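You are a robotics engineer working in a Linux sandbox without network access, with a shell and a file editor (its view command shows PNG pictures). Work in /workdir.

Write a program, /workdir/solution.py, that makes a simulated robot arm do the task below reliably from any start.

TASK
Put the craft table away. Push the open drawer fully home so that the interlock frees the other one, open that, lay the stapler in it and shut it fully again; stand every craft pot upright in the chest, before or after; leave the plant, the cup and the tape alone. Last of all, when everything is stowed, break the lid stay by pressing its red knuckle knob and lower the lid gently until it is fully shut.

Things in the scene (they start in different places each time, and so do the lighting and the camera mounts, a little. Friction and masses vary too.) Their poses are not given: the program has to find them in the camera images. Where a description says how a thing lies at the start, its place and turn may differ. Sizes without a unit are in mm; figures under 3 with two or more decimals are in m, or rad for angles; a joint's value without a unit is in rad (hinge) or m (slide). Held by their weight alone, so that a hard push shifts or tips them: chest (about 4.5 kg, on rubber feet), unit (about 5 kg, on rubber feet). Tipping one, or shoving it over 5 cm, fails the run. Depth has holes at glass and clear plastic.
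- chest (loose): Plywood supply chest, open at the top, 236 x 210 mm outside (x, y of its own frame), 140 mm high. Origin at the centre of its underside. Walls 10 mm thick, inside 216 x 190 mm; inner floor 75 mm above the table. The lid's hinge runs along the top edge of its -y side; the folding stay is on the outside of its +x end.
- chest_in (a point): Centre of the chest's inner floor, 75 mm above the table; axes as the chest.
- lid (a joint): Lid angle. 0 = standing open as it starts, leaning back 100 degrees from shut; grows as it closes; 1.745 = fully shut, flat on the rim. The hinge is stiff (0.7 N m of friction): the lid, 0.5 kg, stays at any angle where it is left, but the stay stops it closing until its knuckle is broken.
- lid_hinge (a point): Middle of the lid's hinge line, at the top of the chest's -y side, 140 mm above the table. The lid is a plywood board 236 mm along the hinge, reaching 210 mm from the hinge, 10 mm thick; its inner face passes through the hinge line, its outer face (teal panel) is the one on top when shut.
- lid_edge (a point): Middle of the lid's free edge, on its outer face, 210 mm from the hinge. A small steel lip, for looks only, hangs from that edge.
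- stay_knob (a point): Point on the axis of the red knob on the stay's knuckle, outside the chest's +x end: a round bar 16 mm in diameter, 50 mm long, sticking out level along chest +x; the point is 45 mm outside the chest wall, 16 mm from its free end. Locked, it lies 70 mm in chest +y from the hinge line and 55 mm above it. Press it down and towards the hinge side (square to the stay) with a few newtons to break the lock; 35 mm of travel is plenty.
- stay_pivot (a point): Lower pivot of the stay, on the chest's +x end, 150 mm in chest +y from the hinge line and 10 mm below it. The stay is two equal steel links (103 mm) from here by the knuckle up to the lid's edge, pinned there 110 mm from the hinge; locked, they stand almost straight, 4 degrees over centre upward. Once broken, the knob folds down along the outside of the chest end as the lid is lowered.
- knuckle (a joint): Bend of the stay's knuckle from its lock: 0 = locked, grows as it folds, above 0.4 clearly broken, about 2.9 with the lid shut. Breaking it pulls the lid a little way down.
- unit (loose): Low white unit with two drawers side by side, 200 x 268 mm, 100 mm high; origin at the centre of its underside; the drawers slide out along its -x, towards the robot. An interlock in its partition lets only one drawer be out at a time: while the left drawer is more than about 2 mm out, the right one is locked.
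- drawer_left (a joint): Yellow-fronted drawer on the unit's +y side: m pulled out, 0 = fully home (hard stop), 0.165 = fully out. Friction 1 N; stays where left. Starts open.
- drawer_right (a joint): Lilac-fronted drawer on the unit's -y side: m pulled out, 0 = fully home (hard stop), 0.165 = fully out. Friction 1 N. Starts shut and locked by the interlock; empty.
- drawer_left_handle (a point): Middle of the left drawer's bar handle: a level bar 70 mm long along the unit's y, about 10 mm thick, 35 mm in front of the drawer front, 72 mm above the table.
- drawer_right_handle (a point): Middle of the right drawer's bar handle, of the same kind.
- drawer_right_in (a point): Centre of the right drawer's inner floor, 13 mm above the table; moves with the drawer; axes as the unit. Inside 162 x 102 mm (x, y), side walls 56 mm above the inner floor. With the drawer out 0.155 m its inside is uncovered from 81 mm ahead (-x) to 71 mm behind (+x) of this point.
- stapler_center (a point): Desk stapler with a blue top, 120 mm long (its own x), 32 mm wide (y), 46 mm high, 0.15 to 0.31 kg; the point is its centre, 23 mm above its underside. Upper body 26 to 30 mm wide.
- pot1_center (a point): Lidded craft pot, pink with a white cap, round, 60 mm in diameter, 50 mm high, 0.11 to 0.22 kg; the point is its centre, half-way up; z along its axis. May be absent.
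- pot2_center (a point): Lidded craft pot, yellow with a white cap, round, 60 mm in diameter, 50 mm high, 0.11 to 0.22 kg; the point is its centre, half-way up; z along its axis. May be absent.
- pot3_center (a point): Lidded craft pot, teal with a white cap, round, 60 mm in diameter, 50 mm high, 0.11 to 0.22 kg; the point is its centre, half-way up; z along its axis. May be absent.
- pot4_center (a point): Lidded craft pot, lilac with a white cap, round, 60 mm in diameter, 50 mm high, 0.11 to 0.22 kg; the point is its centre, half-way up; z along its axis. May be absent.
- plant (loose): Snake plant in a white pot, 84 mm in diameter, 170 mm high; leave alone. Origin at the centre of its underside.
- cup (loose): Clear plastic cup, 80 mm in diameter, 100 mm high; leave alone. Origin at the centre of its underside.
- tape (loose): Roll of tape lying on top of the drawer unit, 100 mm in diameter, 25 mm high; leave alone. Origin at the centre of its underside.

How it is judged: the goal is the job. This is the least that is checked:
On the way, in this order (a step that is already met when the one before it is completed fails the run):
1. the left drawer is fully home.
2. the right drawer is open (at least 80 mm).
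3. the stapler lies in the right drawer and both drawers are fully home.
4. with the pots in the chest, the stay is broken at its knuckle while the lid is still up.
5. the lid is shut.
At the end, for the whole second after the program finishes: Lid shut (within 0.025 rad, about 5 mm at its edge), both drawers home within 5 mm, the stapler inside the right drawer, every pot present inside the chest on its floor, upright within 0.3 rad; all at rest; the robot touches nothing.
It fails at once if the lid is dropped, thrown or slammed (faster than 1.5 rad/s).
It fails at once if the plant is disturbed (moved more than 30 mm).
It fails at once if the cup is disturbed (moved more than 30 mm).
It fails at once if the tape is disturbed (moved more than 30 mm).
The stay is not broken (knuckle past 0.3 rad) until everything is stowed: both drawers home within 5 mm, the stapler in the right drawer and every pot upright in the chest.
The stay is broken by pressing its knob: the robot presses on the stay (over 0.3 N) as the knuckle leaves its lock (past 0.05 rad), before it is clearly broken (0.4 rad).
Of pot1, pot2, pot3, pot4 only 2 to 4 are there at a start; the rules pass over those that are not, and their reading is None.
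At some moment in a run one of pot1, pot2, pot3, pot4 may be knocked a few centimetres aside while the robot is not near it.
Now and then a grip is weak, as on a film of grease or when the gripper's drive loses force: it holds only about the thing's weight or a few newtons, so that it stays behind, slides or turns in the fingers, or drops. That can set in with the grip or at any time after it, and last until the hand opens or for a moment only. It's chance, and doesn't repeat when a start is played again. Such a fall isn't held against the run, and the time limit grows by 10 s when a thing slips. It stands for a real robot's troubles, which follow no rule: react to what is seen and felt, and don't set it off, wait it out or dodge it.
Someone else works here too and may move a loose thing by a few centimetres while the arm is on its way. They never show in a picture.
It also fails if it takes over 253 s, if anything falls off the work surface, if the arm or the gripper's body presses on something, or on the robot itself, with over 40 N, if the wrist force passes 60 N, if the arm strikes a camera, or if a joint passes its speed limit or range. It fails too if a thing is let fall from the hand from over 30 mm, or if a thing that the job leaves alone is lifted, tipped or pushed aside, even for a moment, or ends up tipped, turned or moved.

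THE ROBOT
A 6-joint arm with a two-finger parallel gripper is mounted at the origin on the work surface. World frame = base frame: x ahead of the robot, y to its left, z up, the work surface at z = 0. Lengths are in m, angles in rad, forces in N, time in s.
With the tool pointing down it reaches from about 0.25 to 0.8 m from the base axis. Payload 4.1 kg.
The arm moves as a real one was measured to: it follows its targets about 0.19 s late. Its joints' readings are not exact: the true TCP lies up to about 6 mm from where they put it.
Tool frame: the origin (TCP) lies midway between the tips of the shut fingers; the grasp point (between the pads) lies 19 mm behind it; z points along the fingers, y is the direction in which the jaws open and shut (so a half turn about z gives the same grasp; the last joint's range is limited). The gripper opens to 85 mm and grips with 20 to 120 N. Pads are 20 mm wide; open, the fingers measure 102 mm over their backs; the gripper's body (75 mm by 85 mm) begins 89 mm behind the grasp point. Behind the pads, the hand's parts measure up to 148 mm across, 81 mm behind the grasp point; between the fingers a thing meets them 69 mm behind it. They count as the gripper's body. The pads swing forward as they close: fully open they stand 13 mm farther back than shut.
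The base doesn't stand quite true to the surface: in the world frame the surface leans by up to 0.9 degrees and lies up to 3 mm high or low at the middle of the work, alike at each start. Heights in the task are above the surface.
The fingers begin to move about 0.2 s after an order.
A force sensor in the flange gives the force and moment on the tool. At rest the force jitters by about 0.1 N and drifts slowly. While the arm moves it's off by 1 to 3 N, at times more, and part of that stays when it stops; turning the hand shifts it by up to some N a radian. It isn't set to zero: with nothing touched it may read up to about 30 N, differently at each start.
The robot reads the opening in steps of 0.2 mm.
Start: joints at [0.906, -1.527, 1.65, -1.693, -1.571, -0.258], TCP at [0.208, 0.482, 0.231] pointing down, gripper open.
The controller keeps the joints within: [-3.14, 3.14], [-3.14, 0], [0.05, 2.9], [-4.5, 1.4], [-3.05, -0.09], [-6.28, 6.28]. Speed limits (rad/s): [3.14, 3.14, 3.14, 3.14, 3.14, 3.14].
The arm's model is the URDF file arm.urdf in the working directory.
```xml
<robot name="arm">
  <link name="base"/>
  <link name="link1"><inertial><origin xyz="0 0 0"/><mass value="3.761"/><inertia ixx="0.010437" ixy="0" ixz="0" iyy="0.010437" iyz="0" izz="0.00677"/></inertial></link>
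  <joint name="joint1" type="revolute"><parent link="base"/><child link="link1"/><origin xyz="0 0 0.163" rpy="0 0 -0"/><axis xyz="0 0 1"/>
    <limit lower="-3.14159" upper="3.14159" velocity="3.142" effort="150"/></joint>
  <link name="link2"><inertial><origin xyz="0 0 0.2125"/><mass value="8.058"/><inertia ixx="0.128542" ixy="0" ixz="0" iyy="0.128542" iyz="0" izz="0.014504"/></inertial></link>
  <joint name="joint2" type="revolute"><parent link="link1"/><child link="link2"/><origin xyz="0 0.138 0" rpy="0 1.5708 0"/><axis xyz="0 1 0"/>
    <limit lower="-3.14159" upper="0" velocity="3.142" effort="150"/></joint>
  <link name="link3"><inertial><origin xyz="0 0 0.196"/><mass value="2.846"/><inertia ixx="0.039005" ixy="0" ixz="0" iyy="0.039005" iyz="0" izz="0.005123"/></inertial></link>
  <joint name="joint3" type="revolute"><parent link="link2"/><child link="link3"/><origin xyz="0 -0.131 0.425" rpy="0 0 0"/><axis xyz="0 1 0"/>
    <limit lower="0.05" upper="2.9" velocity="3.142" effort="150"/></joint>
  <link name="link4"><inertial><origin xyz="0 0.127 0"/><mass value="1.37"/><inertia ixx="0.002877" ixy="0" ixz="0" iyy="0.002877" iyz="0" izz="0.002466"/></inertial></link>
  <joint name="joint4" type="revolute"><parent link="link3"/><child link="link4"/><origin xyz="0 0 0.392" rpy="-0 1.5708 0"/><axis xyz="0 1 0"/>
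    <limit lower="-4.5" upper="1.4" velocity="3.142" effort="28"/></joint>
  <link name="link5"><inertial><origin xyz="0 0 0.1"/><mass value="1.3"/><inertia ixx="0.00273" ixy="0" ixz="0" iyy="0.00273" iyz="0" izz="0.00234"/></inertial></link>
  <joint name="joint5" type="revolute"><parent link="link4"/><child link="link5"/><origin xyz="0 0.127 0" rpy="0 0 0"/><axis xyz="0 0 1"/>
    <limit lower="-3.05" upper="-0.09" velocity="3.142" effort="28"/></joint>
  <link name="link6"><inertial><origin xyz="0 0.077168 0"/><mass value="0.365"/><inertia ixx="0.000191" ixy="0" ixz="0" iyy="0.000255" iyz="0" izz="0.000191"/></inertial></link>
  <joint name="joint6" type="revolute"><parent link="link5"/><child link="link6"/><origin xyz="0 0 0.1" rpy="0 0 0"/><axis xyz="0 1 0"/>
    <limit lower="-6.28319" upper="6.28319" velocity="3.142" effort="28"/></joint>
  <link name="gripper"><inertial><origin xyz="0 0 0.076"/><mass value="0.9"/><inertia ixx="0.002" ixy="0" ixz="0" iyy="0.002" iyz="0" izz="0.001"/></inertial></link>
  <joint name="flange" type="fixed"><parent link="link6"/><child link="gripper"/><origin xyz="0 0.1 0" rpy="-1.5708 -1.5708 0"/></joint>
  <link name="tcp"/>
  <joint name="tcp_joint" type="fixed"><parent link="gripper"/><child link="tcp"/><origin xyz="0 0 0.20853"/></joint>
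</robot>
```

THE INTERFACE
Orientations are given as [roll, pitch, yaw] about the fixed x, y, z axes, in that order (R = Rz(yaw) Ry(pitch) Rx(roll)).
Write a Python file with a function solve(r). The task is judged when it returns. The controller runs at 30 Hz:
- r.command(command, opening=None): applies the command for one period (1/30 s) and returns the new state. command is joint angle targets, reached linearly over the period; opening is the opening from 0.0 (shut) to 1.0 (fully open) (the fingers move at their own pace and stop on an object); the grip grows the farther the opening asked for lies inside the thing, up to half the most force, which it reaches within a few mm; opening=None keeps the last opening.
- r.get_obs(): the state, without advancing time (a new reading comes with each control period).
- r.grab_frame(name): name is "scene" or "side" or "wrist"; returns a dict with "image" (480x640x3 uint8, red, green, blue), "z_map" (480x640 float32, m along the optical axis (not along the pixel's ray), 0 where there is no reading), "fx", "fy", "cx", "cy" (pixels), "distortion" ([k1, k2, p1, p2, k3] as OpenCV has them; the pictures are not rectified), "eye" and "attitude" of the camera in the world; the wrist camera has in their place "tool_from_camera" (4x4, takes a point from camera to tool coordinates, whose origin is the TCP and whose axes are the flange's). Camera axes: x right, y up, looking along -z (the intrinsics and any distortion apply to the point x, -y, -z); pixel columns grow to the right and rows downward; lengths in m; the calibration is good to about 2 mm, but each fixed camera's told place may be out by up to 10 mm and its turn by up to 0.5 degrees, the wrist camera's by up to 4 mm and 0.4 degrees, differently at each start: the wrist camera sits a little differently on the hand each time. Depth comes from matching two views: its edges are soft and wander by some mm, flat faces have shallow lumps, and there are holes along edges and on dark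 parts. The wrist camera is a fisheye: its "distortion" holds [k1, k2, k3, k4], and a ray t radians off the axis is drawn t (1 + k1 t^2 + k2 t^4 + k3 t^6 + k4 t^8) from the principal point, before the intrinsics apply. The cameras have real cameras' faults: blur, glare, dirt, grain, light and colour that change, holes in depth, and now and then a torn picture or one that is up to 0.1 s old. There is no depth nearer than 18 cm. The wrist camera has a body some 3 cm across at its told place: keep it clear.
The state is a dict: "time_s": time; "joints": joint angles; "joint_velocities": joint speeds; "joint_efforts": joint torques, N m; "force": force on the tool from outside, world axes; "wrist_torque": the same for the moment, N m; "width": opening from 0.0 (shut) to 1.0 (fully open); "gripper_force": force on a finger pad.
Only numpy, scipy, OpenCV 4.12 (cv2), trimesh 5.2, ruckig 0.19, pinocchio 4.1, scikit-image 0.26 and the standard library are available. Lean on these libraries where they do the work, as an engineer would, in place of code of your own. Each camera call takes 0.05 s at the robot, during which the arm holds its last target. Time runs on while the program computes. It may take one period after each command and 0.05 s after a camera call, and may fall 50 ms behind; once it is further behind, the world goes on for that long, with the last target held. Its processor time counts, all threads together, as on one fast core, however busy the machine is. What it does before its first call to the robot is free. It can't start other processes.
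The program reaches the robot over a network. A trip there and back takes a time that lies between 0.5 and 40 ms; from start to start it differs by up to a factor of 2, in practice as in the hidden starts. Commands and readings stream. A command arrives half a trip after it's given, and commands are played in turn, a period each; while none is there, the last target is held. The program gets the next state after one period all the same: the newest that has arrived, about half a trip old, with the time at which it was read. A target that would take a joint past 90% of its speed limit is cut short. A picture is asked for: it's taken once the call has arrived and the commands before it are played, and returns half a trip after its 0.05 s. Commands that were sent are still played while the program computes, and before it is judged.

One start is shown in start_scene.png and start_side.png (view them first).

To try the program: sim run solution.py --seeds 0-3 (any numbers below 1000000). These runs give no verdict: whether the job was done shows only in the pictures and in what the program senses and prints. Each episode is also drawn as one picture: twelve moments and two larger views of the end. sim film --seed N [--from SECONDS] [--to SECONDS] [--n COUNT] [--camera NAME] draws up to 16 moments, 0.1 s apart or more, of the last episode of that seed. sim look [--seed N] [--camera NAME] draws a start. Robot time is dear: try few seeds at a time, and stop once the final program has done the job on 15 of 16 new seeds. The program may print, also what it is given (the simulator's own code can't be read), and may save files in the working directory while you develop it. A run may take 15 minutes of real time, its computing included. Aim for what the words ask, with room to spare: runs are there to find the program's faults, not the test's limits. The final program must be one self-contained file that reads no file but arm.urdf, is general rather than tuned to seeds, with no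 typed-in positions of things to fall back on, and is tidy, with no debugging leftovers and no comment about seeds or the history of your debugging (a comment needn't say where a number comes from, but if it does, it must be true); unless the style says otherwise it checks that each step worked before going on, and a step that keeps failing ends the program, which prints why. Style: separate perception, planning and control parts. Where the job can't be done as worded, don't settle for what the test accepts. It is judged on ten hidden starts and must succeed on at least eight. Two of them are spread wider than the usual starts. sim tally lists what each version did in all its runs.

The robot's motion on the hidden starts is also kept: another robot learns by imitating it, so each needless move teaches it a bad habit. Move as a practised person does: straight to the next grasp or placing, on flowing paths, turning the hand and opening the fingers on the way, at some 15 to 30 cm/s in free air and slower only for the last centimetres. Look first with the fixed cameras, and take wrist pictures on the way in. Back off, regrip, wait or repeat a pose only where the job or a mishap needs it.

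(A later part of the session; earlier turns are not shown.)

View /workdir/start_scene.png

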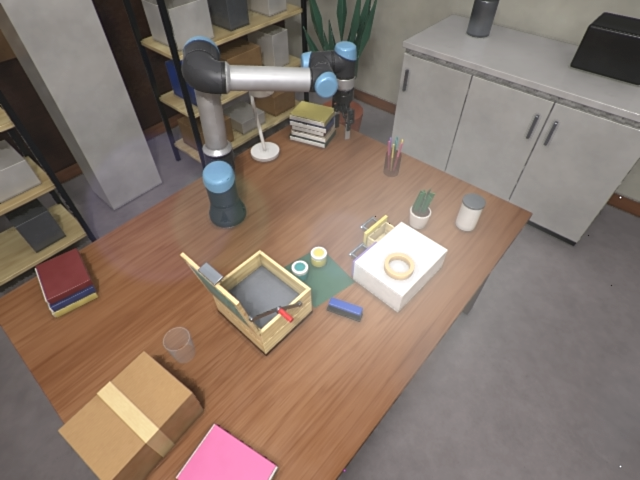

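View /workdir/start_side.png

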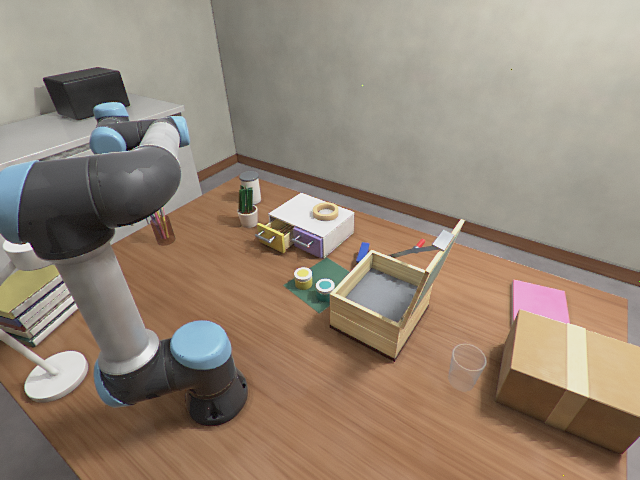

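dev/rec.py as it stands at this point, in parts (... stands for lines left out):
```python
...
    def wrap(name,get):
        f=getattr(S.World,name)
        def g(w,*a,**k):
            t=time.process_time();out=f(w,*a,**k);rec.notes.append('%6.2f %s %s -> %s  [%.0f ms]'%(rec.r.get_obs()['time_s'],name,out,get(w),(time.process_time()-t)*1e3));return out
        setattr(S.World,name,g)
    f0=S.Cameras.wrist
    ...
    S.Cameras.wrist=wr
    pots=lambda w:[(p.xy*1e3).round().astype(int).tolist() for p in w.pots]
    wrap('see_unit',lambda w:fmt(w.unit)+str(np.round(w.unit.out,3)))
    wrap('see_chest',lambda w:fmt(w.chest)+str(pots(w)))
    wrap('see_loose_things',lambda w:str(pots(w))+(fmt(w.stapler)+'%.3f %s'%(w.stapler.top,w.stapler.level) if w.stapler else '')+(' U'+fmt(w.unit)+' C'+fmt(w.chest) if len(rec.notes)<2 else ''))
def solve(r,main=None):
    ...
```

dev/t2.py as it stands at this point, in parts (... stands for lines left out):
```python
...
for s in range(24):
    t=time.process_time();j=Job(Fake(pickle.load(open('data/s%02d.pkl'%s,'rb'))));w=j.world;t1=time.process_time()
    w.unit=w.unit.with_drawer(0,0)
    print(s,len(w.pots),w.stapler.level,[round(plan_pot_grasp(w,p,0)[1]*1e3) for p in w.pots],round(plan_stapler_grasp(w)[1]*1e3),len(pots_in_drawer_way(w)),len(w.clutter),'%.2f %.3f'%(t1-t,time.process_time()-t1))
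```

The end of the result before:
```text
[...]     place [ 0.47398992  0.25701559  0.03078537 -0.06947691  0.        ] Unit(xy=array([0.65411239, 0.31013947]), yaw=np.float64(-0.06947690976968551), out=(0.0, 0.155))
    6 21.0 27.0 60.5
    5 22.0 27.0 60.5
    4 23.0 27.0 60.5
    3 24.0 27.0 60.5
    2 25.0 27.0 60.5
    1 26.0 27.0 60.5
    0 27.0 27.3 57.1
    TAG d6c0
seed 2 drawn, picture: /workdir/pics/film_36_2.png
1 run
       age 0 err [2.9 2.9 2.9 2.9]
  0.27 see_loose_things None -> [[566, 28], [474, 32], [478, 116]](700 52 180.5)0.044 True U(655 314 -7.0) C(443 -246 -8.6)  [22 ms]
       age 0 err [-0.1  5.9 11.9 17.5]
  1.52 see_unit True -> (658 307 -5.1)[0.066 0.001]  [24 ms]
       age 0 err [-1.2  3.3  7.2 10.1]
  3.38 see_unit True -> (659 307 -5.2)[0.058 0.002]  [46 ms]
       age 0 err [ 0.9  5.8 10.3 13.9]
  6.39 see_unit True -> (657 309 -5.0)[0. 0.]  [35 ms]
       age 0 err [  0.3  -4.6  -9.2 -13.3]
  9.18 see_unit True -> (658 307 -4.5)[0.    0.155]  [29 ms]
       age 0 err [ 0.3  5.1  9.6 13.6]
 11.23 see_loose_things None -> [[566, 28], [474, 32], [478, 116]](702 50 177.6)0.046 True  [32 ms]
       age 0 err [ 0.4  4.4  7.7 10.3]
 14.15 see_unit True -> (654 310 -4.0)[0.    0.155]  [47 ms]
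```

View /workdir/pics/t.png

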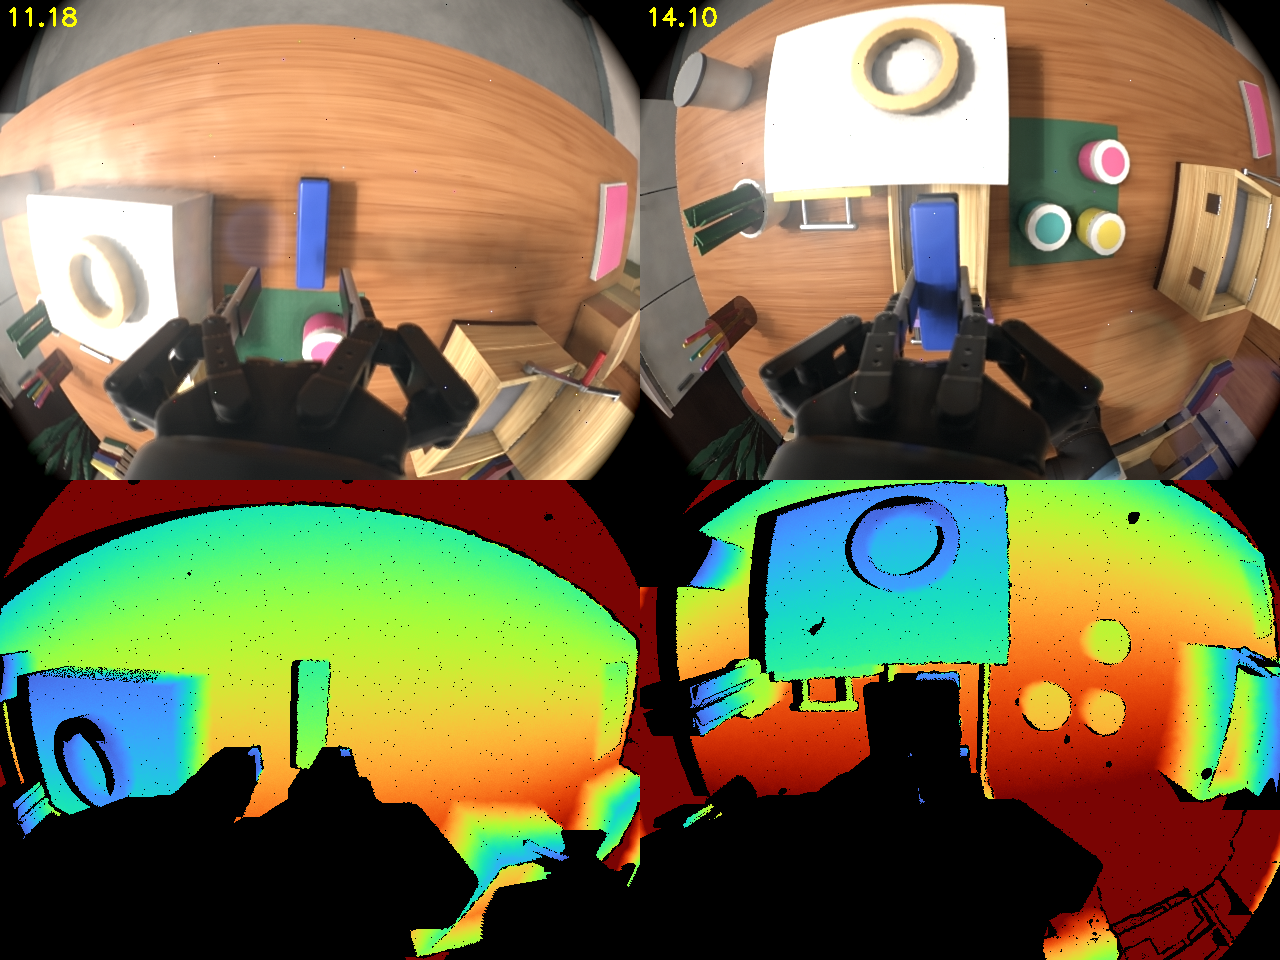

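```bash
cd /workdir; python - <<'E'
s=open('solution.py').read()
def rep(a,b):
    global s
    assert s.count(a)==1,(s.count(a),a)
    s=s.replace(a,b)
def between(a,b,new):
    global s
    i=s.index(a);j=s.index(b,i) if b else len(s)
    s=s[:i]+new+s[j:]

# ---- geometry
rep('''    def holds(self, xy):
        return bool(np.all(np.abs(self.to_local(xy)) < CHEST_INSIDE))
''','''    def holds(self, xy):
        return bool(np.all(np.abs(self.to_local(xy)) < CHEST_INSIDE))

    def is_contents(self, local):
        return np.all(np.abs(local[:, :2]) < CHEST_INSIDE - 0.006, axis=1) & (local[:, 2] > CHEST_FLOOR + 0.006)
''')
rep('''    def with_drawer(''','''    def holds(self, xy):
        """Whether a place is inside the right drawer."""
        middle = [DRAWER_MIDDLE_X - self.out[RIGHT], DRAWER_Y[RIGHT]]
        return bool(np.all(np.abs(self.to_local(xy) - middle) < DRAWER_INSIDE))

    def is_contents(self, local):
        return np.zeros(len(local), bool)

    def with_drawer(''')
rep("DRAWER_MIDDLE_X = -0.016\n","DRAWER_MIDDLE_X, DRAWER_INSIDE = -0.016, np.array([0.081, 0.051])\n")
between("@dataclass(eq=False)\nclass Stapler","def pad_setback",'''@dataclass(eq=False)
class Stapler(Body):
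    top: float
    on_side: bool = False
    slope: float = 0.0
    outlined: bool = False

    @property
    def width(self):
        return STAPLER_HEIGHT if self.on_side else STAPLER_WIDTH

    @property
    def bottom(self):
        return self.top - (STAPLER_WIDTH if self.on_side else STAPLER_HEIGHT)

    def prism(self):
        top = self.top + abs(self.slope) * STAPLER_LENGTH / 2
        return prism(self.xy, self.yaw, STAPLER_LENGTH / 2, self.width / 2, 0, top)


@dataclass(eq=False)
class Pot:
    xy: np.ndarray
    top: float

    @property
    def bottom(self):
        return self.top - POT_HEIGHT

    def prism(self):
        return prism(self.xy, 0, 0, 0, POT_RADIUS, self.top)


''')
# ---- perception
between("    def hide_hand(","    def _level_pixels",'''    def set_hand_apart(self, tool):
        """Take the points on and between the fingers out; keep them in tool coordinates."""
        local = (self.points - tool[:3, 3] + [0, 0, self.surface_z(tool[:2, 3])]) @ tool[:3, :3]
        at_hand = (local[:, 2] < 0.008) & (np.abs(local[:, 0]) < 0.07) & (np.abs(local[:, 1]) < 0.06)
        self.in_hand = local[at_hand]
        self.points, self.colours = self.points[~at_hand], self.colours[~at_hand]

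''')
rep("        self.frame, self.lens = frame, lens\n","        self.frame, self.lens = frame, lens\n        self.in_hand = np.zeros((0, 3))\n")
rep("view.hide_hand(tool)","view.set_hand_apart(tool)")
rep('''    return moved(change), float(np.mean(misfit(change) < 0.006))''','''    own = ~body.is_contents(moved(change).to_local(points))
    return moved(change), float(np.sum(misfit(change)[own] < 0.006) / max(own.sum(), 100))''')
rep('''    score = np.exp(-(distance / 0.004) ** 2).reshape(len(outs), -1).mean(1)
    return max(float(outs[score.argmax()]), 0.0) if score.max() > 0.3 else None''','''    match = np.exp(-(distance / 0.004) ** 2).reshape(len(outs), -1)
    best = match.mean(1).argmax()
    if match[best].mean() < 0.3 or np.ptp(local[match[best] > 0.3, 1]) < 0.025:
        return None
    return max(float(outs[best]), 0.0)''')
rep('''"""Upright pots with their tops at a height: level discs with free air around and above."""
    evidence = level_evidence(views, grid, top)''','''"""Upright pots with their tops at a height: level discs with free air around and above."""
    evidence = level_evidence(views, grid, top)''')
between("def find_stapler(","def find_clutter",'''def find_strays(view, grid, top, known):
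    """Obstacles for surfaces at a height that no known thing explains, such as half-hidden pots."""
    surface = cv2.morphologyEx(np.uint8(view.level(grid, top) > 0), cv2.MORPH_OPEN, np.ones((5, 5)))
    points = grid.xy(np.argwhere(surface)[::4, ::-1])
    points = points[side_distance(points, known[known[:, 6] > top - 0.01]).min(-1) > 0.008]
    return [prism(blob.mean(0), 0, 0, 0, min(np.ptp(blob, axis=0).max() / 2 + 0.006, POT_RADIUS), top + 0.01)
            for blob in blobs(points, 0.008, 1) if len(blob) > 12]


def find_stapler(views, others, support):
    """The stapler: a long blue patch away from other things, on a support of known height."""
    points = np.vstack([view.points[is_blue(view.colours)] for view in views])
    points = points[(points[:, 2] > 0.012) & (points[:, 2] < 0.19)]
    at_other = (side_distance(points, others) < 0.004) & (points[:, 2:] < others[:, 6] + 0.008)
    for blob in blobs(points[~at_other.any(-1)], 0.008, 1)[:4]:
        if len(blob) < 25:
            break
        middle, top = blob[:, :2].mean(0), np.percentile(blob[:, 2], 75)
        spread, axes = np.linalg.eigh(np.cov(blob[:, :2].T))
        width, length = np.sqrt(12 * np.abs(spread))
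        if not (0.055 < length < 0.16 and width < 0.06 and top > 0.024 and np.std(blob[:, 2]) < 0.03):
            continue
        yaw = np.arctan2(axes[1, 1], axes[0, 1])
        on_side = top - support(middle) < (STAPLER_WIDTH + STAPLER_HEIGHT) / 2
        slope, height = np.polyfit((blob[:, :2] - middle) @ heading(yaw), blob[:, 2], 1)
        rough = Stapler(middle, yaw, top, on_side)
        if abs(slope) > 0.25:
            return replace(rough, top=height + 0.003, slope=slope)
        return outline_stapler(rough, views, 0.55) or rough
    return None


def outline_stapler(rough, views, least_match):
    """Match the outline of a level stapler's top near a rough pose."""
    grid = Grid(rough.xy, 0.24, 0.002)
    evidence = level_evidence(views, grid, rough.top)
    window = Grid((0, 0), 0.14, grid.cell).centres()
    best, found = least_match, None
    for yaw in rough.yaw + np.radians([0, -2, 2, -4, 4, -7, 7, -11, 11]):
        shape = prism((0, 0), yaw, STAPLER_LENGTH / 2, rough.width / 2 - 0.001, 0, 0)
        edge = side_distance(window, shape)[..., 0]
        template = np.clip(-edge / grid.cell, -1, 1) * (edge < 0.008)
        score = cv2.matchTemplate(evidence, template / np.float32(np.sum(edge < 0)), cv2.TM_CCORR)
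        _, peak, _, cell = cv2.minMaxLoc(score)
        if peak > best:
            xy = grid.xy(np.add(cell, len(window) // 2))
            best, found = peak, replace(rough, xy=xy, yaw=yaw, outlined=True)
    return found


def slide_in_hand(view, half_length, depth):
    """How far a thing gripped at a depth below its top has slid out of the fingers.

    A top that has not slid is too near the camera to show in the depth picture.
    """
    points = view.in_hand
    top = points[(np.abs(points[:, 0]) < half_length - 0.012) & (np.abs(points[:, 1]) < 0.010), 2]
    return max(np.percentile(top, 75) + depth, 0.0) if len(top) > 12 else 0.0


''')
between("class World:","# ====",'''class World:
    """Where things are, kept up to date from the pictures."""

    def __init__(self, cameras):
        self.cameras = cameras
        fixed = cameras.fixed()
        cameras.arm.surface = Surface(np.mean([view.plane[:2] for view in fixed], axis=0))
        wrist = cameras.wrist(first=True)
        self._find_furniture(fixed, wrist)
        self.clutter = find_clutter(fixed + [wrist], self.chest.prisms() + self.unit.prisms())
        self.pots, self.pot_count, self.stapler, self.strays = [], 0, None, []
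        self.see_loose_pots(fixed)
        if not self.see_stapler(fixed):
            raise JobError("the stapler is not to be seen")

    def _find_furniture(self, fixed, wrist):
        """Find the chest and the unit, and line the fixed cameras up on them."""
        chest = search_body(Chest, fixed, np.radians(np.arange(-180, 180, 15)))
        unit = search_body(Unit, fixed + [wrist], np.radians(np.arange(-60, 61, 12)))
        unit = fit_body(unit, fixed[0])[0]
        outs = [out for view in fixed + [wrist] if (out := drawer_opening(unit, LEFT, view))]
        unit = unit.with_drawer(LEFT, max(outs, default=DRAWER_TRAVEL))
        fits = [[fit_body(body, view) for view in fixed] for body in (chest, unit)]
        if min(max(share for _, share in row) for row in fits) < 0.55:
            raise JobError("the chest or the drawer unit is not to be seen")
        poses = np.array([[[*body.xy, body.yaw] for body, _ in row] for row in fits])
        means = poses.mean(axis=1)
        self.chest, self.unit = Chest(means[0, :2], means[0, 2]), Unit(means[1, :2], means[1, 2], unit.out)
        for name, view, offset in zip(Cameras.FIXED, fixed, (means[:, None] - poses).mean(axis=0)):
            self.cameras.offsets[name] = offset[:2]
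            view.shift(offset[:2])

    def obstacles(self, without=None):
        things = [thing for thing in self.pots + [self.stapler] if thing not in (None, without)]
        return np.array(self.chest.prisms() + self.unit.prisms() + self.clutter + self.strays
                        + [thing.prism() for thing in things])

    def support(self, xy):
        """The height of what a thing at a place stands on."""
        if self.chest.holds(xy):
            return CHEST_FLOOR
        if self.unit.holds(xy):
            return DRAWER_FLOOR
        return UNIT_SIZE[2] if np.all(np.abs(self.unit.to_local(xy)) < UNIT_SIZE[:2] / 2) else 0.0

    def loose_pots(self):
        return [pot for pot in self.pots if pot.bottom < CHEST_FLOOR / 2]

    def stowed_pots(self):
        return [pot for pot in self.pots if pot.bottom > CHEST_FLOOR / 2]

    def fixed_views(self, anchor):
        """Views of the fixed cameras, lined up on the chest or the unit."""
        views = self.cameras.fixed()
        for view in views:
            fitted, share = fit_body(anchor, view)
            if share > 0.55:
                view.shift(anchor.xy - fitted.xy)
        return views

    @staticmethod
    def _refit(body, view):
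        """A chest or unit fitted to a wrist view; tries from farther off if it has been moved."""
        fitted, share = fit_body(body, view)
        if np.linalg.norm(fitted.xy - body.xy) > 0.015 or share < 0.75:
            fitted, share = fit_body(fitted, view)
        if share < 0.7:
            starts = [replace(body, xy=body.xy + 0.04 * heading(k * np.pi / 3)) for k in range(6)]
            fitted, share = max([(fitted, share)] + [fit_body(start, view) for start in starts],
                                key=lambda fit: fit[1])
        return fitted if share > 0.5 else None

    def see_unit(self, view, sides=()):
        """Update the unit, and the drawers on some sides; whether all that was seen."""
        unit = self._refit(self.unit, view)
        if unit is None:
            return False
        outs = [drawer_opening(unit, side, view) for side in sides]
        for side, out in zip(sides, outs):
            if out is not None:
                changed = abs(out - unit.out[side]) > 0.004
                unit = unit.with_drawer(side, out)
                if changed:
                    unit = fit_body(unit, view)[0]
        if self.stapler is not None and self.unit.holds(self.stapler.xy):
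            self.stapler.xy = unit.to_world(self.unit.to_local(self.stapler.xy))
        self.unit = unit
        return None not in outs

    def see_chest(self, view):
        chest = self._refit(self.chest, view)
        if chest is None:
            return False
        for pot in self.stowed_pots():
            pot.xy = chest.to_world(self.chest.to_local(pot.xy))
        self.chest = chest
        return True

    def see_stowed_pots(self, views):
        """Update the pots in the chest; returns those that were seen."""
        found = find_pots(views, Grid(self.chest.xy, 0.26, 0.002), CHEST_FLOOR + POT_HEIGHT)
        return self._track(self.stowed_pots(), [pot for pot in found if self.chest.holds(pot.xy)], views)

    def see_loose_pots(self, views, around=None):
        """Update the pots on the table, around a place or anywhere; returns those that were seen."""
        grid = Grid(WORK_CENTRE, WORK_SIZE, 0.004) if around is None else Grid(around, 0.44, 0.002)
        solid = self.chest.prisms_of(self.chest.boxes()) + self.unit.prisms() + self.clutter
        if self.stapler is not None and self.stapler.outlined:
            solid.append(self.stapler.prism())
        found = [pot for pot in find_pots(views, grid, POT_HEIGHT) if side_distance(pot.xy, solid).min() > 0.008]
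        return self._track(self.loose_pots(), found, views)

    def see_strays(self, view, around, top):
        self.strays = []
        self.strays = find_strays(view, Grid(around, 0.16, 0.002), top, self.obstacles())

    def see_stapler(self, views):
        fronts = self.unit.prisms_of([self.unit.drawer_boxes(RIGHT)[0]])[0] + [0, 0, 0, 0, 0, 0.008, 0]
        stapler = find_stapler(views, np.array([fronts] + [pot.prism() for pot in self.pots]), self.support)
        if self.stapler is not None and (stapler is None or not stapler.outlined):
            stapler = outline_stapler(self.stapler, views, 0.9) or stapler
        if stapler is not None:
            self.stapler = stapler
        return stapler is not None

    def _track(self, known, found, views):
        """Match pots just found to known ones; forget those whose place is seen to be empty."""
        pairs = sorted(((np.linalg.norm(old.xy - new.xy), old, new) for old in known for new in found),
                       key=lambda pair: pair[0])
        seen = []
        for distance, old, new in pairs:
            if old in known and new in found and (
                    distance < 0.045 or len(self.pots) + len(found) > self.pot_count
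                    and distance < 0.12 and not seen_solid(views, old.xy, old.top)):
                if views[0].lens.fisheye or distance > 0.008:
                    old.xy = new.xy
                known.remove(old)
                found.remove(new)
                seen.append(old)
        gone = [pot for pot in known if seen_empty(views, pot.xy, pot.top)]
        self.pots = [pot for pot in self.pots if pot not in gone] + found
        self.pot_count = max(self.pot_count, len(self.pots))
        return seen + found


''')
rep("LEFT, RIGHT = 0, 1\n","UNIT_SIZE = np.array([0.200, 0.268, 0.100])\nLEFT, RIGHT = 0, 1\n")
# ---- planning
between("def held_outline","def best_pose",'''@dataclass
class Load:
    """A thing in the hand, and the pose at which it was gripped."""
    thing: Pot | Stapler
    grasp: np.ndarray

    @property
    def drop(self):
        """How far its underside is below the TCP."""
        return self.grasp[2] - self.thing.bottom

    @property
    def lead(self):
        """How far the TCP is from its middle, towards the camera side."""
        return np.dot(self.grasp[:2] - self.thing.xy, heading(self.grasp[3]))

    def outline(self):
        """Points on its underside, with room for a slide, in the coordinates of the hand outline."""
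        if isinstance(self.thing, Pot):
            flat = POT_RADIUS * heading(np.arange(12) * np.pi / 6).T
        else:
            flat = np.array([(x, y) for x in np.linspace(-0.5, 0.5, 7) * STAPLER_LENGTH
                             for y in (-self.thing.width / 2, self.thing.width / 2)])
        return np.c_[flat - [self.lead, 0], np.full(len(flat), -self.drop - 0.010)]


''')
between("def plan_pot_placing(","    anywhere =",'''def plan_pot_placing(world, load, start, stiffness=1.0):
    """Where to stand a held pot in the chest: in a corner slot, or wherever there is room."""
    chest, obstacles = world.chest, world.obstacles()
    outline = hand_outline(2 * POT_RADIUS + RELEASE_GAP)
    near, yaw = start[:2], start[3]
''')
rep("standing = [other.prism() for other in world.stowed_pots()]","standing = [other.prism() for other in world.stowed_pots()] + world.strays")
rep("[*(spot + lean * heading(a)), height, a, grasp[4]]","[*(spot + load.lead * heading(a)), CHEST_FLOOR + load.drop, a, load.grasp[4]]")
between("def stapler_opening","def handle_pose",'''def stapler_opening(stapler):
    return STAPLER_OPENING if stapler.outlined and not stapler.on_side else POT_OPENING


def plan_stapler_grasp(world):
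    """A grasp across the stapler's middle, with the camera on the side away from the robot."""
    stapler = world.stapler
    yaw = nearest_turn(stapler.yaw, world.unit.yaw, np.pi)
    pitch = -np.arctan(stapler.slope) * np.cos(yaw - stapler.yaw)
    height = max(tip_height(stapler.top, stapler.width), world.support(stapler.xy) + 0.008)
    along = np.array([0, 0.008, -0.008, 0.016, -0.016])
    poses = np.array([[*(stapler.xy + d * heading(yaw)), height, yaw, pitch] for d in along])
    gaps = clearance(hand_outline(stapler_opening(stapler)), poses, world.obstacles(without=stapler))
    return best_pose(poses, gaps, 80 * np.abs(along))


def plan_stapler_placing(unit, load):
    """The stapler midway between the drawer's front and the edge of the unit's top."""
    front = DRAWER_MIDDLE_X - unit.out[RIGHT] - DRAWER_INSIDE[0]
    xy = unit.to_world([(front - UNIT_SIZE[0] / 2) / 2 + load.lead, DRAWER_Y[RIGHT]])
    return np.r_[xy, DRAWER_FLOOR + load.drop, unit.yaw, 0]


''')
between("def lid_poses","def rounded",'''def lid_poses(chest, angles):
    """Shut finger tips on the lid's outer face, near its edge, at lid angles up from the rim."""
    places = np.linspace(0.04, -0.085, 6)
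    reach = np.linalg.norm(chest.to_world([[x, HINGE[0] - 0.07] for x in places]), axis=1)
    x = places[np.argmin(np.maximum(reach, EASY_REACH))]
    poses = []
    for angle in angles:
        y, height = HINGE + 0.185 * heading(angle) + LID_THICKNESS * heading(angle + np.pi / 2)
        poses.append([*chest.to_world([x, y - PAD_HALF_WIDTH]), height, chest.yaw + np.pi / 2, 0])
    return np.array(poses)


def line_up(start, goal, height):
    """The corners of a way down that is straight above the goal by the time it is at a height."""
    drop = start[2] - height
    return [start, at_height(start, start[2] - drop / 4), at_height(goal, height + drop / 4), goal]


''')
rep("DRAWER_PULL = 0.156\n","DRAWER_PULL = 0.156\nEASY_REACH = 0.64  # from the base axis, with the hand at the top of the open lid\n")
rep("def plan_arch(start, goal, outline, obstacles, least_rise=0.03):","def plan_arch(start, goal, outline, obstacles):")
rep("    rises = np.arange(0, 0.36, 0.01)\n","    rises = np.arange(0, 0.36, 0.01)\n    least_rise = 0.0 if start[2] > goal[2] + 0.07 else 0.025\n")
# ---- control
between("    def follow(self","        for k, (target",'''    def follow(self, path, speed, end_speed=0.0, guard=None, abort=None, opening=None, softly=False):
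        """Follow a path from the present pose; False if it was cut short.

        The hand stops dead when guard fires, and brakes along the path when abort does.
        A new opening is set once the hand has left the place where it starts.
        softly lets the speed die away towards the end, where a touch is expected.
        """
        path = np.vstack([self.pose, path])
        path[:, 2] += self.surface.z(path[:, :2])
        targets, speeds = time_path(path, speed, self.speed, end_speed, softly)
''')
rep("time_path(targets[k:k + 5], speed, self.speed, 0.0, 2.0)[0]","time_path(targets[k:k + 6], speed, self.speed, 0.0)[0]")
between("    def grip(self","def time_path",'''    def set_opening(self, opening):
        self.opening = opening
        self.wait(PERIOD)

    def await_grip(self):
        """Wait until the closing fingers press on something or have met nothing."""
        self.wait(1.0, lambda reading: reading.grip > FIRM_GRIP or reading.opening < self.opening + 0.002)

    def await_release(self):
        self.wait(0.8, lambda reading: reading.opening > self.opening - RELEASE_GAP / 2)


''')
rep("def time_path(path, speed, start_speed, end_speed, acceleration=ACCELERATION):","def time_path(path, speed, start_speed, end_speed, softly=False):")
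rep('''    squares = np.maximum(squares, start_speed ** 2 - 2 * acceleration * s)
    squares[0], squares[-1] = start_speed ** 2, end_speed ** 2
    gain = 2 * acceleration * s
''','''    if softly:
        squares = np.minimum(squares, (end_speed + SOFT_RATE * (s[-1] - s)) ** 2)
    gain = 2 * ACCELERATION * s
    squares = np.maximum(squares, start_speed ** 2 - gain)
    squares[0], squares[-1] = start_speed ** 2, end_speed ** 2
''')
rep("TRAVEL_SPEED, NEAR_SPEED, TOUCH_SPEED = 0.29, 0.11, 0.015","TRAVEL_SPEED, SLIDE_SPEED, NEAR_SPEED, TOUCH_SPEED = 0.29, 0.16, 0.11, 0.016")
rep("ACCELERATION, CORNER_ACCELERATION = 0.8, 1.0\n","ACCELERATION, CORNER_ACCELERATION = 0.8, 1.0\nSOFT_RATE = 3.0  # speed given up per distance before a touch, 1/s\nFIRM_GRIP = 25.0\n")
between("class Job:",None,'''class Job:
    TRIES = 5

    def __init__(self, robot):
        self.arm = Arm(robot)
        self.cameras = Cameras(robot, self.arm)
        self.world = World(self.cameras)
        self.load = None

    def run(self):
        world = self.world
        pots_first = pots_in_drawer_way(world) or plan_stapler_grasp(world)[1] < GOOD_CLEARANCE
        self.attempt(self.shut_left_drawer)
        if pots_first:
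            self.stow_pots()
        self.attempt(self.open_right_drawer)
        self.attempt(self.stow_stapler)
        self.attempt(self.shut_right_drawer)
        self.stow_pots()
        self.attempt(self.break_stay)
        self.attempt(self.shut_lid)

    def attempt(self, step):
        for _ in range(self.TRIES):
            try:
                return step()
            except Retry as trouble:
                reason = f"{step.__name__}: {trouble}"
                print(f"{self.arm.state.time:.1f} s, {reason}")
        raise JobError(f"{reason} ({self.TRIES} tries)")

    # ---- Moves that the steps share

    def come_over(self, pose, height, opening=None):
        """Arch over to a height above a pose, and take a wrist picture while still coming down."""
        arm, held = self.arm, self.arm.state.opening
        outline = np.vstack([hand_outline(held), self.load.outline() if self.load else hand_outline(opening)])
        path = plan_arch(arm.pose, at_height(pose, height + 0.015), outline, self.world.obstacles())
        self.world.strays = []
        if not arm.follow(np.vstack([path, at_height(pose, height)]), TRAVEL_SPEED, NEAR_SPEED,
                          arm.pushed(30, 30), self.load_is_lost, opening):
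            self.check_load()
            raise Retry("the hand met something on its way")
        return self.cameras.wrist()

    def load_is_lost(self, reading):
        return self.load is not None and reading.opening < self.arm.opening + 0.004

    def check_load(self):
        """If the thing has slipped out of the fingers, let it settle and start over."""
        if self.load_is_lost(self.arm.state):
            thing, self.load = self.load.thing, None
            self.arm.wait(0.4)
            if isinstance(thing, Stapler):
                self.world.stapler = None
            raise Retry("it slipped out of the fingers")

    def take(self, thing, grasp, opening, widths):
        """Come down around a thing and grip it; its width must lie between two limits."""
        arm, world = self.arm, self.world
        path = rounded(line_up(arm.pose, grasp, thing.top + 0.005), 0.02)
        if clearance(hand_outline(opening), path, world.obstacles(without=thing)).min() < LEAST_CLEARANCE / 2:
            raise Retry("the way down is not clear")
        if not arm.follow(path, NEAR_SPEED, 0.0, arm.pushed(9), opening=opening):
            raise Retry("the fingers met something on the way down")
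        arm.set_opening(widths[0] - 0.008)
        if world.stowed_pots() and isinstance(thing, Pot):
            world.see_stowed_pots(world.fixed_views(world.chest))
        arm.await_grip()
        if arm.state.grip < FIRM_GRIP or not widths[0] < arm.state.opening < widths[1]:
            arm.set_opening(opening)
            arm.await_release()
            raise Retry("the grip missed or is weak")
        self.load = Load(thing, at_height(grasp, arm.measured_pose[2]))

    def put(self, place, edge, slide):
        """Lower the load past an edge until it is felt to stand, and order the fingers open."""
        arm = self.arm
        place = at_height(place, place[2] + slide)
        under = at_height(place, place[2] - slide - 0.010)
        path = rounded(line_up(arm.pose, place, edge + self.load.drop + slide + 0.003), 0.02)
        touch, firm = arm.pushed(6), arm.pushed(16)
        if arm.follow(path, NEAR_SPEED + 0.02, TOUCH_SPEED, touch, self.load_is_lost, softly=True):
            arm.follow([under], TOUCH_SPEED, 0.0, arm.pushed(4), self.load_is_lost)
        self.check_load()
        if arm.pose[2] > place[2] + 0.006:
            arm.follow([under], 1.5 * TOUCH_SPEED, 0.0, firm)
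        print('DBG put', round(arm.pose[2] - place[2], 4), 'slide', slide)
        if arm.pose[2] > place[2] + 0.022:
            raise Retry("something is in the way underneath")
        arm.set_opening(arm.state.opening + RELEASE_GAP)
        self.load = None

    def look_down(self, xy):
        """A wrist picture from high over a place, to find a thing that has gone missing."""
        return self.come_over(np.r_[xy, 0, self.arm.pose[3], 0], 0.20, FULL_OPENING)

    # ---- Drawers

    def push_pose(self, side, turn, out):
        """Shut fingers, turned by an angle to the unit, against the handle of a drawer that is so far out."""
        fingers = PAD_THICKNESS if turn else PAD_HALF_WIDTH
        return handle_pose(self.world.unit, side, HANDLE_X - HANDLE_RADIUS - fingers - out, turn)

    def come_to_drawer(self, side, turn):
        view = self.come_over(self.push_pose(side, turn, self.world.unit.out[side] + 0.022), 0.115, 0.0)
        if not self.world.see_unit(view, [side]):
            raise Retry("the drawer is not to be seen")
        return view

    def push_home(self, side, turn):
        arm, world = self.arm, self.world
        out = world.unit.out[side]
        before, moving, nearly, beyond = (self.push_pose(side, turn, distance)
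                                          for distance in (out + 0.022, max(out - 0.006, 0.004), 0.004, -0.014))
        strain = arm.pushed(14)
        free = (arm.follow(rounded(line_up(arm.pose, before, 0.085) + [moving], 0.02), NEAR_SPEED, 0.05, strain,
                           softly=True)
                and arm.follow([nearly], SLIDE_SPEED, TOUCH_SPEED, strain, softly=True)
                and arm.follow([beyond], TOUCH_SPEED, 0.0, arm.pushed(6)))
        left_out = 0.004 + np.dot(nearly[:2] - arm.pose[:2], heading(world.unit.yaw))
        world.unit = world.unit.with_drawer(side, left_out if left_out > 0.008 else 0.0)
        back = self.push_pose(side, turn, max(left_out, 0) + 0.008)
        arm.follow(rounded([arm.pose, at_height(back, 0.07), at_height(back, 0.11)], 0.015), 0.2, 0.18)
        world.see_unit(self.cameras.wrist(), [side])
        print('DBG home', round(left_out, 4), world.unit.out)
        if free or world.unit.out[side] > 0.0035:
            raise Retry("the drawer is not home")

    def shut_left_drawer(self):
        self.come_to_drawer(LEFT, np.pi / 2)
        self.push_home(LEFT, np.pi / 2)

    def open_right_drawer(self):
        """Hook a finger behind the handle and draw it out."""
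        arm, world = self.arm, self.world

        def hook(out):
            return handle_pose(world.unit, RIGHT, HANDLE_X - out, np.pi / 2)

        if not world.see_unit(self.come_over(hook(world.unit.out[RIGHT]), 0.11, HOOK_OPENING)):
            raise Retry("the unit is not to be seen")
        out, slack = world.unit.out[RIGHT], HOOK_OPENING / 2 - HANDLE_RADIUS
        path = rounded(line_up(arm.pose, hook(out), 0.085) + [hook(out + 0.005)], 0.008)
        if not arm.follow(path, 0.07, 0.035, arm.pushed(9)):
            raise Retry("the fingers met something at the handle")
        strain = arm.pushed(12)
        free = (arm.follow([hook(out + slack + 0.009)], 0.035, 0.035, strain)
                and arm.follow([hook(DRAWER_PULL + slack)], SLIDE_SPEED, 0.0, strain))
        reached = HANDLE_X - world.unit.to_local(arm.pose[:2])[0] - slack
        off = hook(reached + slack - 0.005)
        arm.follow(rounded([arm.pose, at_height(off, 0.07), at_height(off, 0.115)], 0.01), 0.2, 0.18)
        world.unit = world.unit.with_drawer(RIGHT, max(reached, 0.0))
        seen = world.see_unit(self.cameras.wrist(), [RIGHT])
        if not free and world.unit.out[RIGHT] < 0.01:
            self.attempt(self.shut_left_drawer)
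            raise Retry("the interlock held the drawer")
        if not seen or world.unit.out[RIGHT] < DRAWER_PULL - 0.012:
            raise Retry("the drawer did not come far enough out")

    def shut_right_drawer(self):
        view = self.come_to_drawer(RIGHT, 0.0)
        if self.world.unit.out[RIGHT] > DRAWER_PULL - 0.03 and not (
                self.world.see_stapler([view]) and self.stapler_is_stowed()):
            self.attempt(self.stow_stapler)
            raise Retry("the stapler did not lie in the drawer")
        stapler, self.world.stapler = self.world.stapler, None
        try:
            self.push_home(RIGHT, 0.0)
        except Retry:
            self.world.stapler = stapler
            raise

    # ---- Stapler

    def stapler_is_stowed(self):
        stapler = self.world.stapler
        return self.world.unit.holds(stapler.xy) and stapler.prism()[6] < DRAWER_WALL

    def stow_stapler(self):
        arm, world = self.arm, self.world
        if self.load is None:
            if world.stapler is None:
                self.find_stapler()
                if self.stapler_is_stowed():
                    return
            self.fetch_stapler()
        place = plan_stapler_placing(world.unit, self.load)
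        view = self.come_over(place, UNIT_SIZE[2] + self.load.drop + 0.025)
        if not world.see_unit(view):
            raise Retry("the unit is not to be seen")
        load, place = self.load, plan_stapler_placing(world.unit, self.load)
        self.put(place, UNIT_SIZE[2], slide_in_hand(view, STAPLER_LENGTH / 2, load.thing.top - load.grasp[2]))
        world.stapler = Stapler(place[:2] - load.lead * heading(place[3]), place[3],
                                DRAWER_FLOOR + load.thing.top - load.thing.bottom, load.thing.on_side)
        if world.loose_pots():
            world.see_loose_pots(world.fixed_views(world.unit))
        arm.await_release()

    def find_stapler(self):
        world = self.world
        if not (world.see_stapler(world.fixed_views(world.unit))
                or world.see_stapler([self.look_down(self.arm.pose[:2])])):
            raise Retry("the stapler is not to be seen")

    def fetch_stapler(self):
        world = self.world
        grasp, _ = plan_stapler_grasp(world)
        view = self.come_over(grasp, world.stapler.top + 0.04, stapler_opening(world.stapler))
        if not world.see_stapler([view]):
            world.stapler = None
            raise Retry("the stapler is not where it was")
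        world.see_loose_pots([view], grasp[:2])
        stapler = world.stapler
        self.take(stapler, plan_stapler_grasp(world)[0], stapler_opening(stapler), (0.020, 0.052))
        stapler.on_side = self.arm.state.opening > (STAPLER_WIDTH + STAPLER_HEIGHT) / 2 - 0.002
        world.stapler = None

    # ---- Pots

    def stow_pots(self):
        for _ in range(self.world.pot_count + self.TRIES):
            if len(self.world.stowed_pots()) == self.world.pot_count:
                return
            self.attempt(self.stow_pot)
        raise JobError("the pots do not stay in the chest")

    def stow_pot(self):
        arm, world = self.arm, self.world
        if self.load is None:
            self.find_missing_pots()
            if not world.loose_pots():
                return
            self.fetch_pot()
        place = plan_pot_placing(world, self.load, arm.pose)
        view = self.come_over(place, CHEST_RIM + self.load.drop + 0.022)
        if not world.see_chest(view):
            raise Retry("the chest is not to be seen")
        world.see_stowed_pots([view])
        world.see_strays(view, place[:2], CHEST_FLOOR + POT_HEIGHT)
        load, place = self.load, plan_pot_placing(world, self.load, place, 3.0)
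        self.put(place, CHEST_RIM, slide_in_hand(view, POT_RADIUS, load.thing.top - load.grasp[2]))
        world.pots.append(Pot(place[:2] - load.lead * heading(place[3]), CHEST_FLOOR + POT_HEIGHT))
        world.see_loose_pots(world.fixed_views(world.chest))
        arm.await_release()

    def find_missing_pots(self):
        """Look with the fixed cameras, then from above, until all pots are accounted for."""
        world = self.world
        for xy in (None, self.arm.pose[:2], world.chest.xy):
            if len(world.pots) >= world.pot_count:
                return
            views = world.fixed_views(world.chest) if xy is None else [self.look_down(xy)]
            world.see_loose_pots(views)
            world.see_stowed_pots(views)
        if len(world.pots) < world.pot_count:
            raise JobError("a pot is lost or has fallen over")

    def fetch_pot(self):
        arm, world = self.arm, self.world
        plans = [(pot, *plan_pot_grasp(world, pot, arm.pose[3])) for pot in world.loose_pots()]
        pot, grasp, _ = min(plans, key=lambda plan: np.linalg.norm((plan[1] - arm.pose) * PATH_METRIC)
                            + 30 * max(GOOD_CLEARANCE - plan[2], 0))
        view = self.come_over(grasp, pot.top + 0.04, POT_OPENING)
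        seen = world.see_loose_pots([view], grasp[:2])
        if pot not in seen or len(world.pots) < world.pot_count:
            arm.speed = 0.0
            world.see_loose_pots(world.fixed_views(world.chest))
        if pot not in seen or pot not in world.pots:
            raise Retry("the pot is not where it was")
        world.see_strays(view, pot.xy, pot.top)
        self.take(pot, plan_pot_grasp(world, pot, grasp[3], 3.0)[0], POT_OPENING, (0.051, 0.065))
        world.pots.remove(pot)

    # ---- Lid

    def break_stay(self):
        arm, world = self.arm, self.world
        ready = knob_poses(world.chest, [-0.045])[0]
        view = self.come_over(ready, ready[2] + 0.010, 0.0)
        if not world.see_chest(view):
            raise Retry("the chest is not to be seen")
        seen = world.see_stowed_pots([view])
        world.see_loose_pots([view], world.chest.to_world([0, 0.3]))
        if len(seen) < world.pot_count:
            world.pots = seen + world.loose_pots()
            self.stow_pots()
            raise Retry("not all the pots were seen standing in the chest")
        ready, near = knob_poses(world.chest, [-0.040, -0.006])
        strain = arm.pushed(20)
        if arm.follow(rounded([arm.pose, ready, near], 0.02), NEAR_SPEED, 0.04, strain):
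            arm.follow(knob_poses(world.chest, np.linspace(0, 0.034, 9)), 0.04, 0.0, strain)
        arm.follow(knob_poses(world.chest, [-0.025]), 0.2, 0.15)
        view = self.cameras.wrist()
        world.see_chest(view)
        travel = knob_travel(world.chest, view)
        print('DBG knob', travel, lid_angle(world.chest, view), len(seen))
        if travel is None or travel < 0.024:
            raise Retry("the stay did not break")
        world.chest.lid = lid_angle(world.chest, view) or LID_UP

    def shut_lid(self):
        """Get behind the lid and guide it down until it is felt to lie on the rim."""
        arm, world = self.arm, self.world
        chest = world.chest
        behind, near, moving = lid_poses(chest, chest.lid + np.array([0.14, 0.07, -0.03]))
        path = plan_arch(arm.pose, at_height(behind, behind[2] + 0.012), hand_outline(0.0), world.obstacles())
        if not arm.follow(np.vstack([path[:-1], rounded([path[-1], behind, near], 0.012)]),
                          TRAVEL_SPEED, 0.045, arm.pushed(20, 30), opening=0.0):
            raise Retry("the hand met something on its way")
        strain = arm.pushed(14)
        sweep = lid_poses(chest, np.linspace(max(chest.lid - 0.03, 0.03), 0.025, 40))
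        free = (arm.follow([moving] if chest.lid > 0.1 else sweep[:1], 0.045, 0.045, strain)
                and arm.follow(sweep, 0.135, TOUCH_SPEED, strain, softly=True)
                and arm.follow(lid_poses(chest, [-0.06]), TOUCH_SPEED, 0.0, arm.pushed(6)))
        print('DBG lid at', arm.pose[2])
        arm.follow([at_height(arm.pose, arm.pose[2] + 0.06)], 0.15)
        view = self.cameras.wrist()
        angle = lid_angle(chest, view)
        print('DBG lid', angle)
        if angle is not None:
            chest.lid = max(angle, 0.0)
        if free or angle is None or angle > 0.02:
            raise Retry("the lid is not shut")


def solve(r):
    try:
        Job(r).run()
    except JobError as error:
        print(f"Stopped: {error}")
''')
open('solution.py','w').write(s)
s=open('dev/rec.py').read()
i=s.index("    wrap('see_chest'");j=s.index("def solve")
s=s[:i]+'''    wrap('see_chest',lambda w:fmt(w.chest))
    wrap('see_stowed_pots',lambda w:str(pots(w)))
    wrap('see_loose_pots',lambda w:str(pots(w))+(' U'+fmt(w.unit)+' C'+fmt(w.chest) if len(rec.notes)<2 else ''))
    wrap('see_stapler',lambda w:(fmt(w.stapler)+'%.3f %s %s %.2f'%(w.stapler.top,w.stapler.outlined,w.stapler.on_side,w.stapler.slope) if w.stapler else ''))
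    wrap('see_strays',lambda w:str(np.round(w.strays,3).tolist()))
def solve(r,main=None):
    rec=Rec(r);watch(rec)
    try:(main or S.solve)(rec)
    except Exception:print(traceback.format_exc()[-900:])
    finally:
        tag=hashlib.md5(rec.frames[0][1]['eye'].tobytes()).hexdigest()[:4]
        print('TAG',tag)
        open('/workdir/data/r_%s.txt'%tag,'w').write('\\n'.join(rec.notes)+'\\n')
        pickle.dump((rec.log,rec.frames),open('/workdir/data/r_%s.pkl'%tag,'wb'))
'''
s=s.replace("name,out,get(w)","name,len(out) if isinstance(out,list) else out,get(w)")
open('dev/rec.py','w').write(s)
E
sed -i 's/w.stapler.level/w.stapler.outlined/' dev/t2.py; python dev/t2.py
cat > dev/t3.py <<'E'
import sys,itertools;sys.path.insert(0,'/workdir')
from solution import *
q0=np.array([0.906,-1.527,1.65,-1.693,-1.571,-0.258])
for x,y,a in itertools.product((.32,.45,.55),(-.12,-.28,-.39),(-.3,.3)):
    c=Chest(np.array([x,y]),a,1.68);k=knob_poses(c,[-.025])[0];b=lid_poses(c,[1.82])[0]
    p=np.vstack([np.linspace([.3,.3,.25,1.2,0],k,30),knob_poses(c,[.034,0]),plan_arch(k,at_height(b,b[2]+.012),hand_outline(0.),np.array(c.prisms())),lid_poses(c,np.linspace(1.8,0,20))])
    q=q0;Q=[]
    try:
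        for t in p:q=KINEMATICS.solve(t,q);Q.append(q)
        print(x,y,a,np.min(Q,0).round(2)[2],np.max(Q,0).round(2)[2],p[:,2].max().round(3))
    except JobError:print(x,y,a,'FAIL',len(Q),t.round(2))
E
python dev/t3.py
```

```text
0 3 True [16, 13, 35] 24 1 2 0.36 0.004
1 2 True [21, 21] 120 0 1 0.36 0.003
2 2 True [12, 12] 55 0 2 0.40 0.003
3 3 True [50, 13, 20] 53 0 2 0.43 0.005
4 4 True [20, 15, 22, 18] 65 0 2 0.41 0.003
5 4 True [13, 13, 13, 18] 61 0 2 0.35 0.005
6 3 True [42, 17, 17] 59 0 2 0.34 0.005
7 2 True [35, 11] 51 0 1 0.42 0.004
8 2 True [22, 60] 56 0 2 0.44 0.004
9 4 True [13, 13, 13, 13] 56 0 3 0.34 0.003
10 2 True [32, 23] 65 0 3 0.29 0.002
11 2 True [45, 24] 74 0 2 0.36 0.004
12 4 True [20, 20, 13, 13] 38 0 2 0.41 0.006
13 4 True [13, 16, 13, 16] 55 0 3 0.44 0.007
14 4 True [12, 13, 12, 17] 30 0 2 0.40 0.006
15 4 True [19, 13, 13, 19] 27 2 2 0.31 0.003
16 4 True [13, 13, 13, 13] 56 0 3 0.30 0.003
17 4 True [15, 11, 11, 15] 52 0 2 0.38 0.007
18 4 True [12, 13, 20, 13] 55 0 2 0.33 0.003
19 2 True [28, 39] 26 0 2 0.29 0.002
20 3 True [20, 20, 16] 53 0 2 0.29 0.003
21 2 True [13, 13] 26 0 2 0.34 0.004
22 3 True [20, 54, 19] 74 0 2 0.42 0.005
23 4 True [13, 13, 13, 13] 44 0 2 0.44 0.003
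0.32 -0.12 -0.3 1.5 2.14 0.379
0.32 -0.12 0.3 1.4 2.22 0.379
0.32 -0.28 -0.3 1.24 2.02 0.379
0.32 -0.28 0.3 1.13 2.16 0.379
0.32 -0.39 -0.3 1.0 1.92 0.379
0.32 -0.39 0.3 0.92 2.08 0.386
0.45 -0.12 -0.3 1.24 1.85 0.379
0.45 -0.12 0.3 1.08 1.95 0.379
0.45 -0.28 -0.3 0.95 1.83 0.379
0.45 -0.28 0.3 0.97 2.06 0.386
0.45 -0.39 -0.3 0.91 1.85 0.386
0.45 -0.39 0.3 0.56 1.9 0.386
0.55 -0.12 -0.3 0.88 1.83 0.379
0.55 -0.12 0.3 0.98 1.93 0.386
0.55 -0.28 -0.3 0.86 1.83 0.379
0.55 -0.28 0.3 0.64 1.86 0.386
0.55 -0.39 -0.3 0.69 1.83 0.386
0.55 -0.39 0.3 FAIL 62 [ 0.55 -0.55  0.39  1.87  0.1 ]
```

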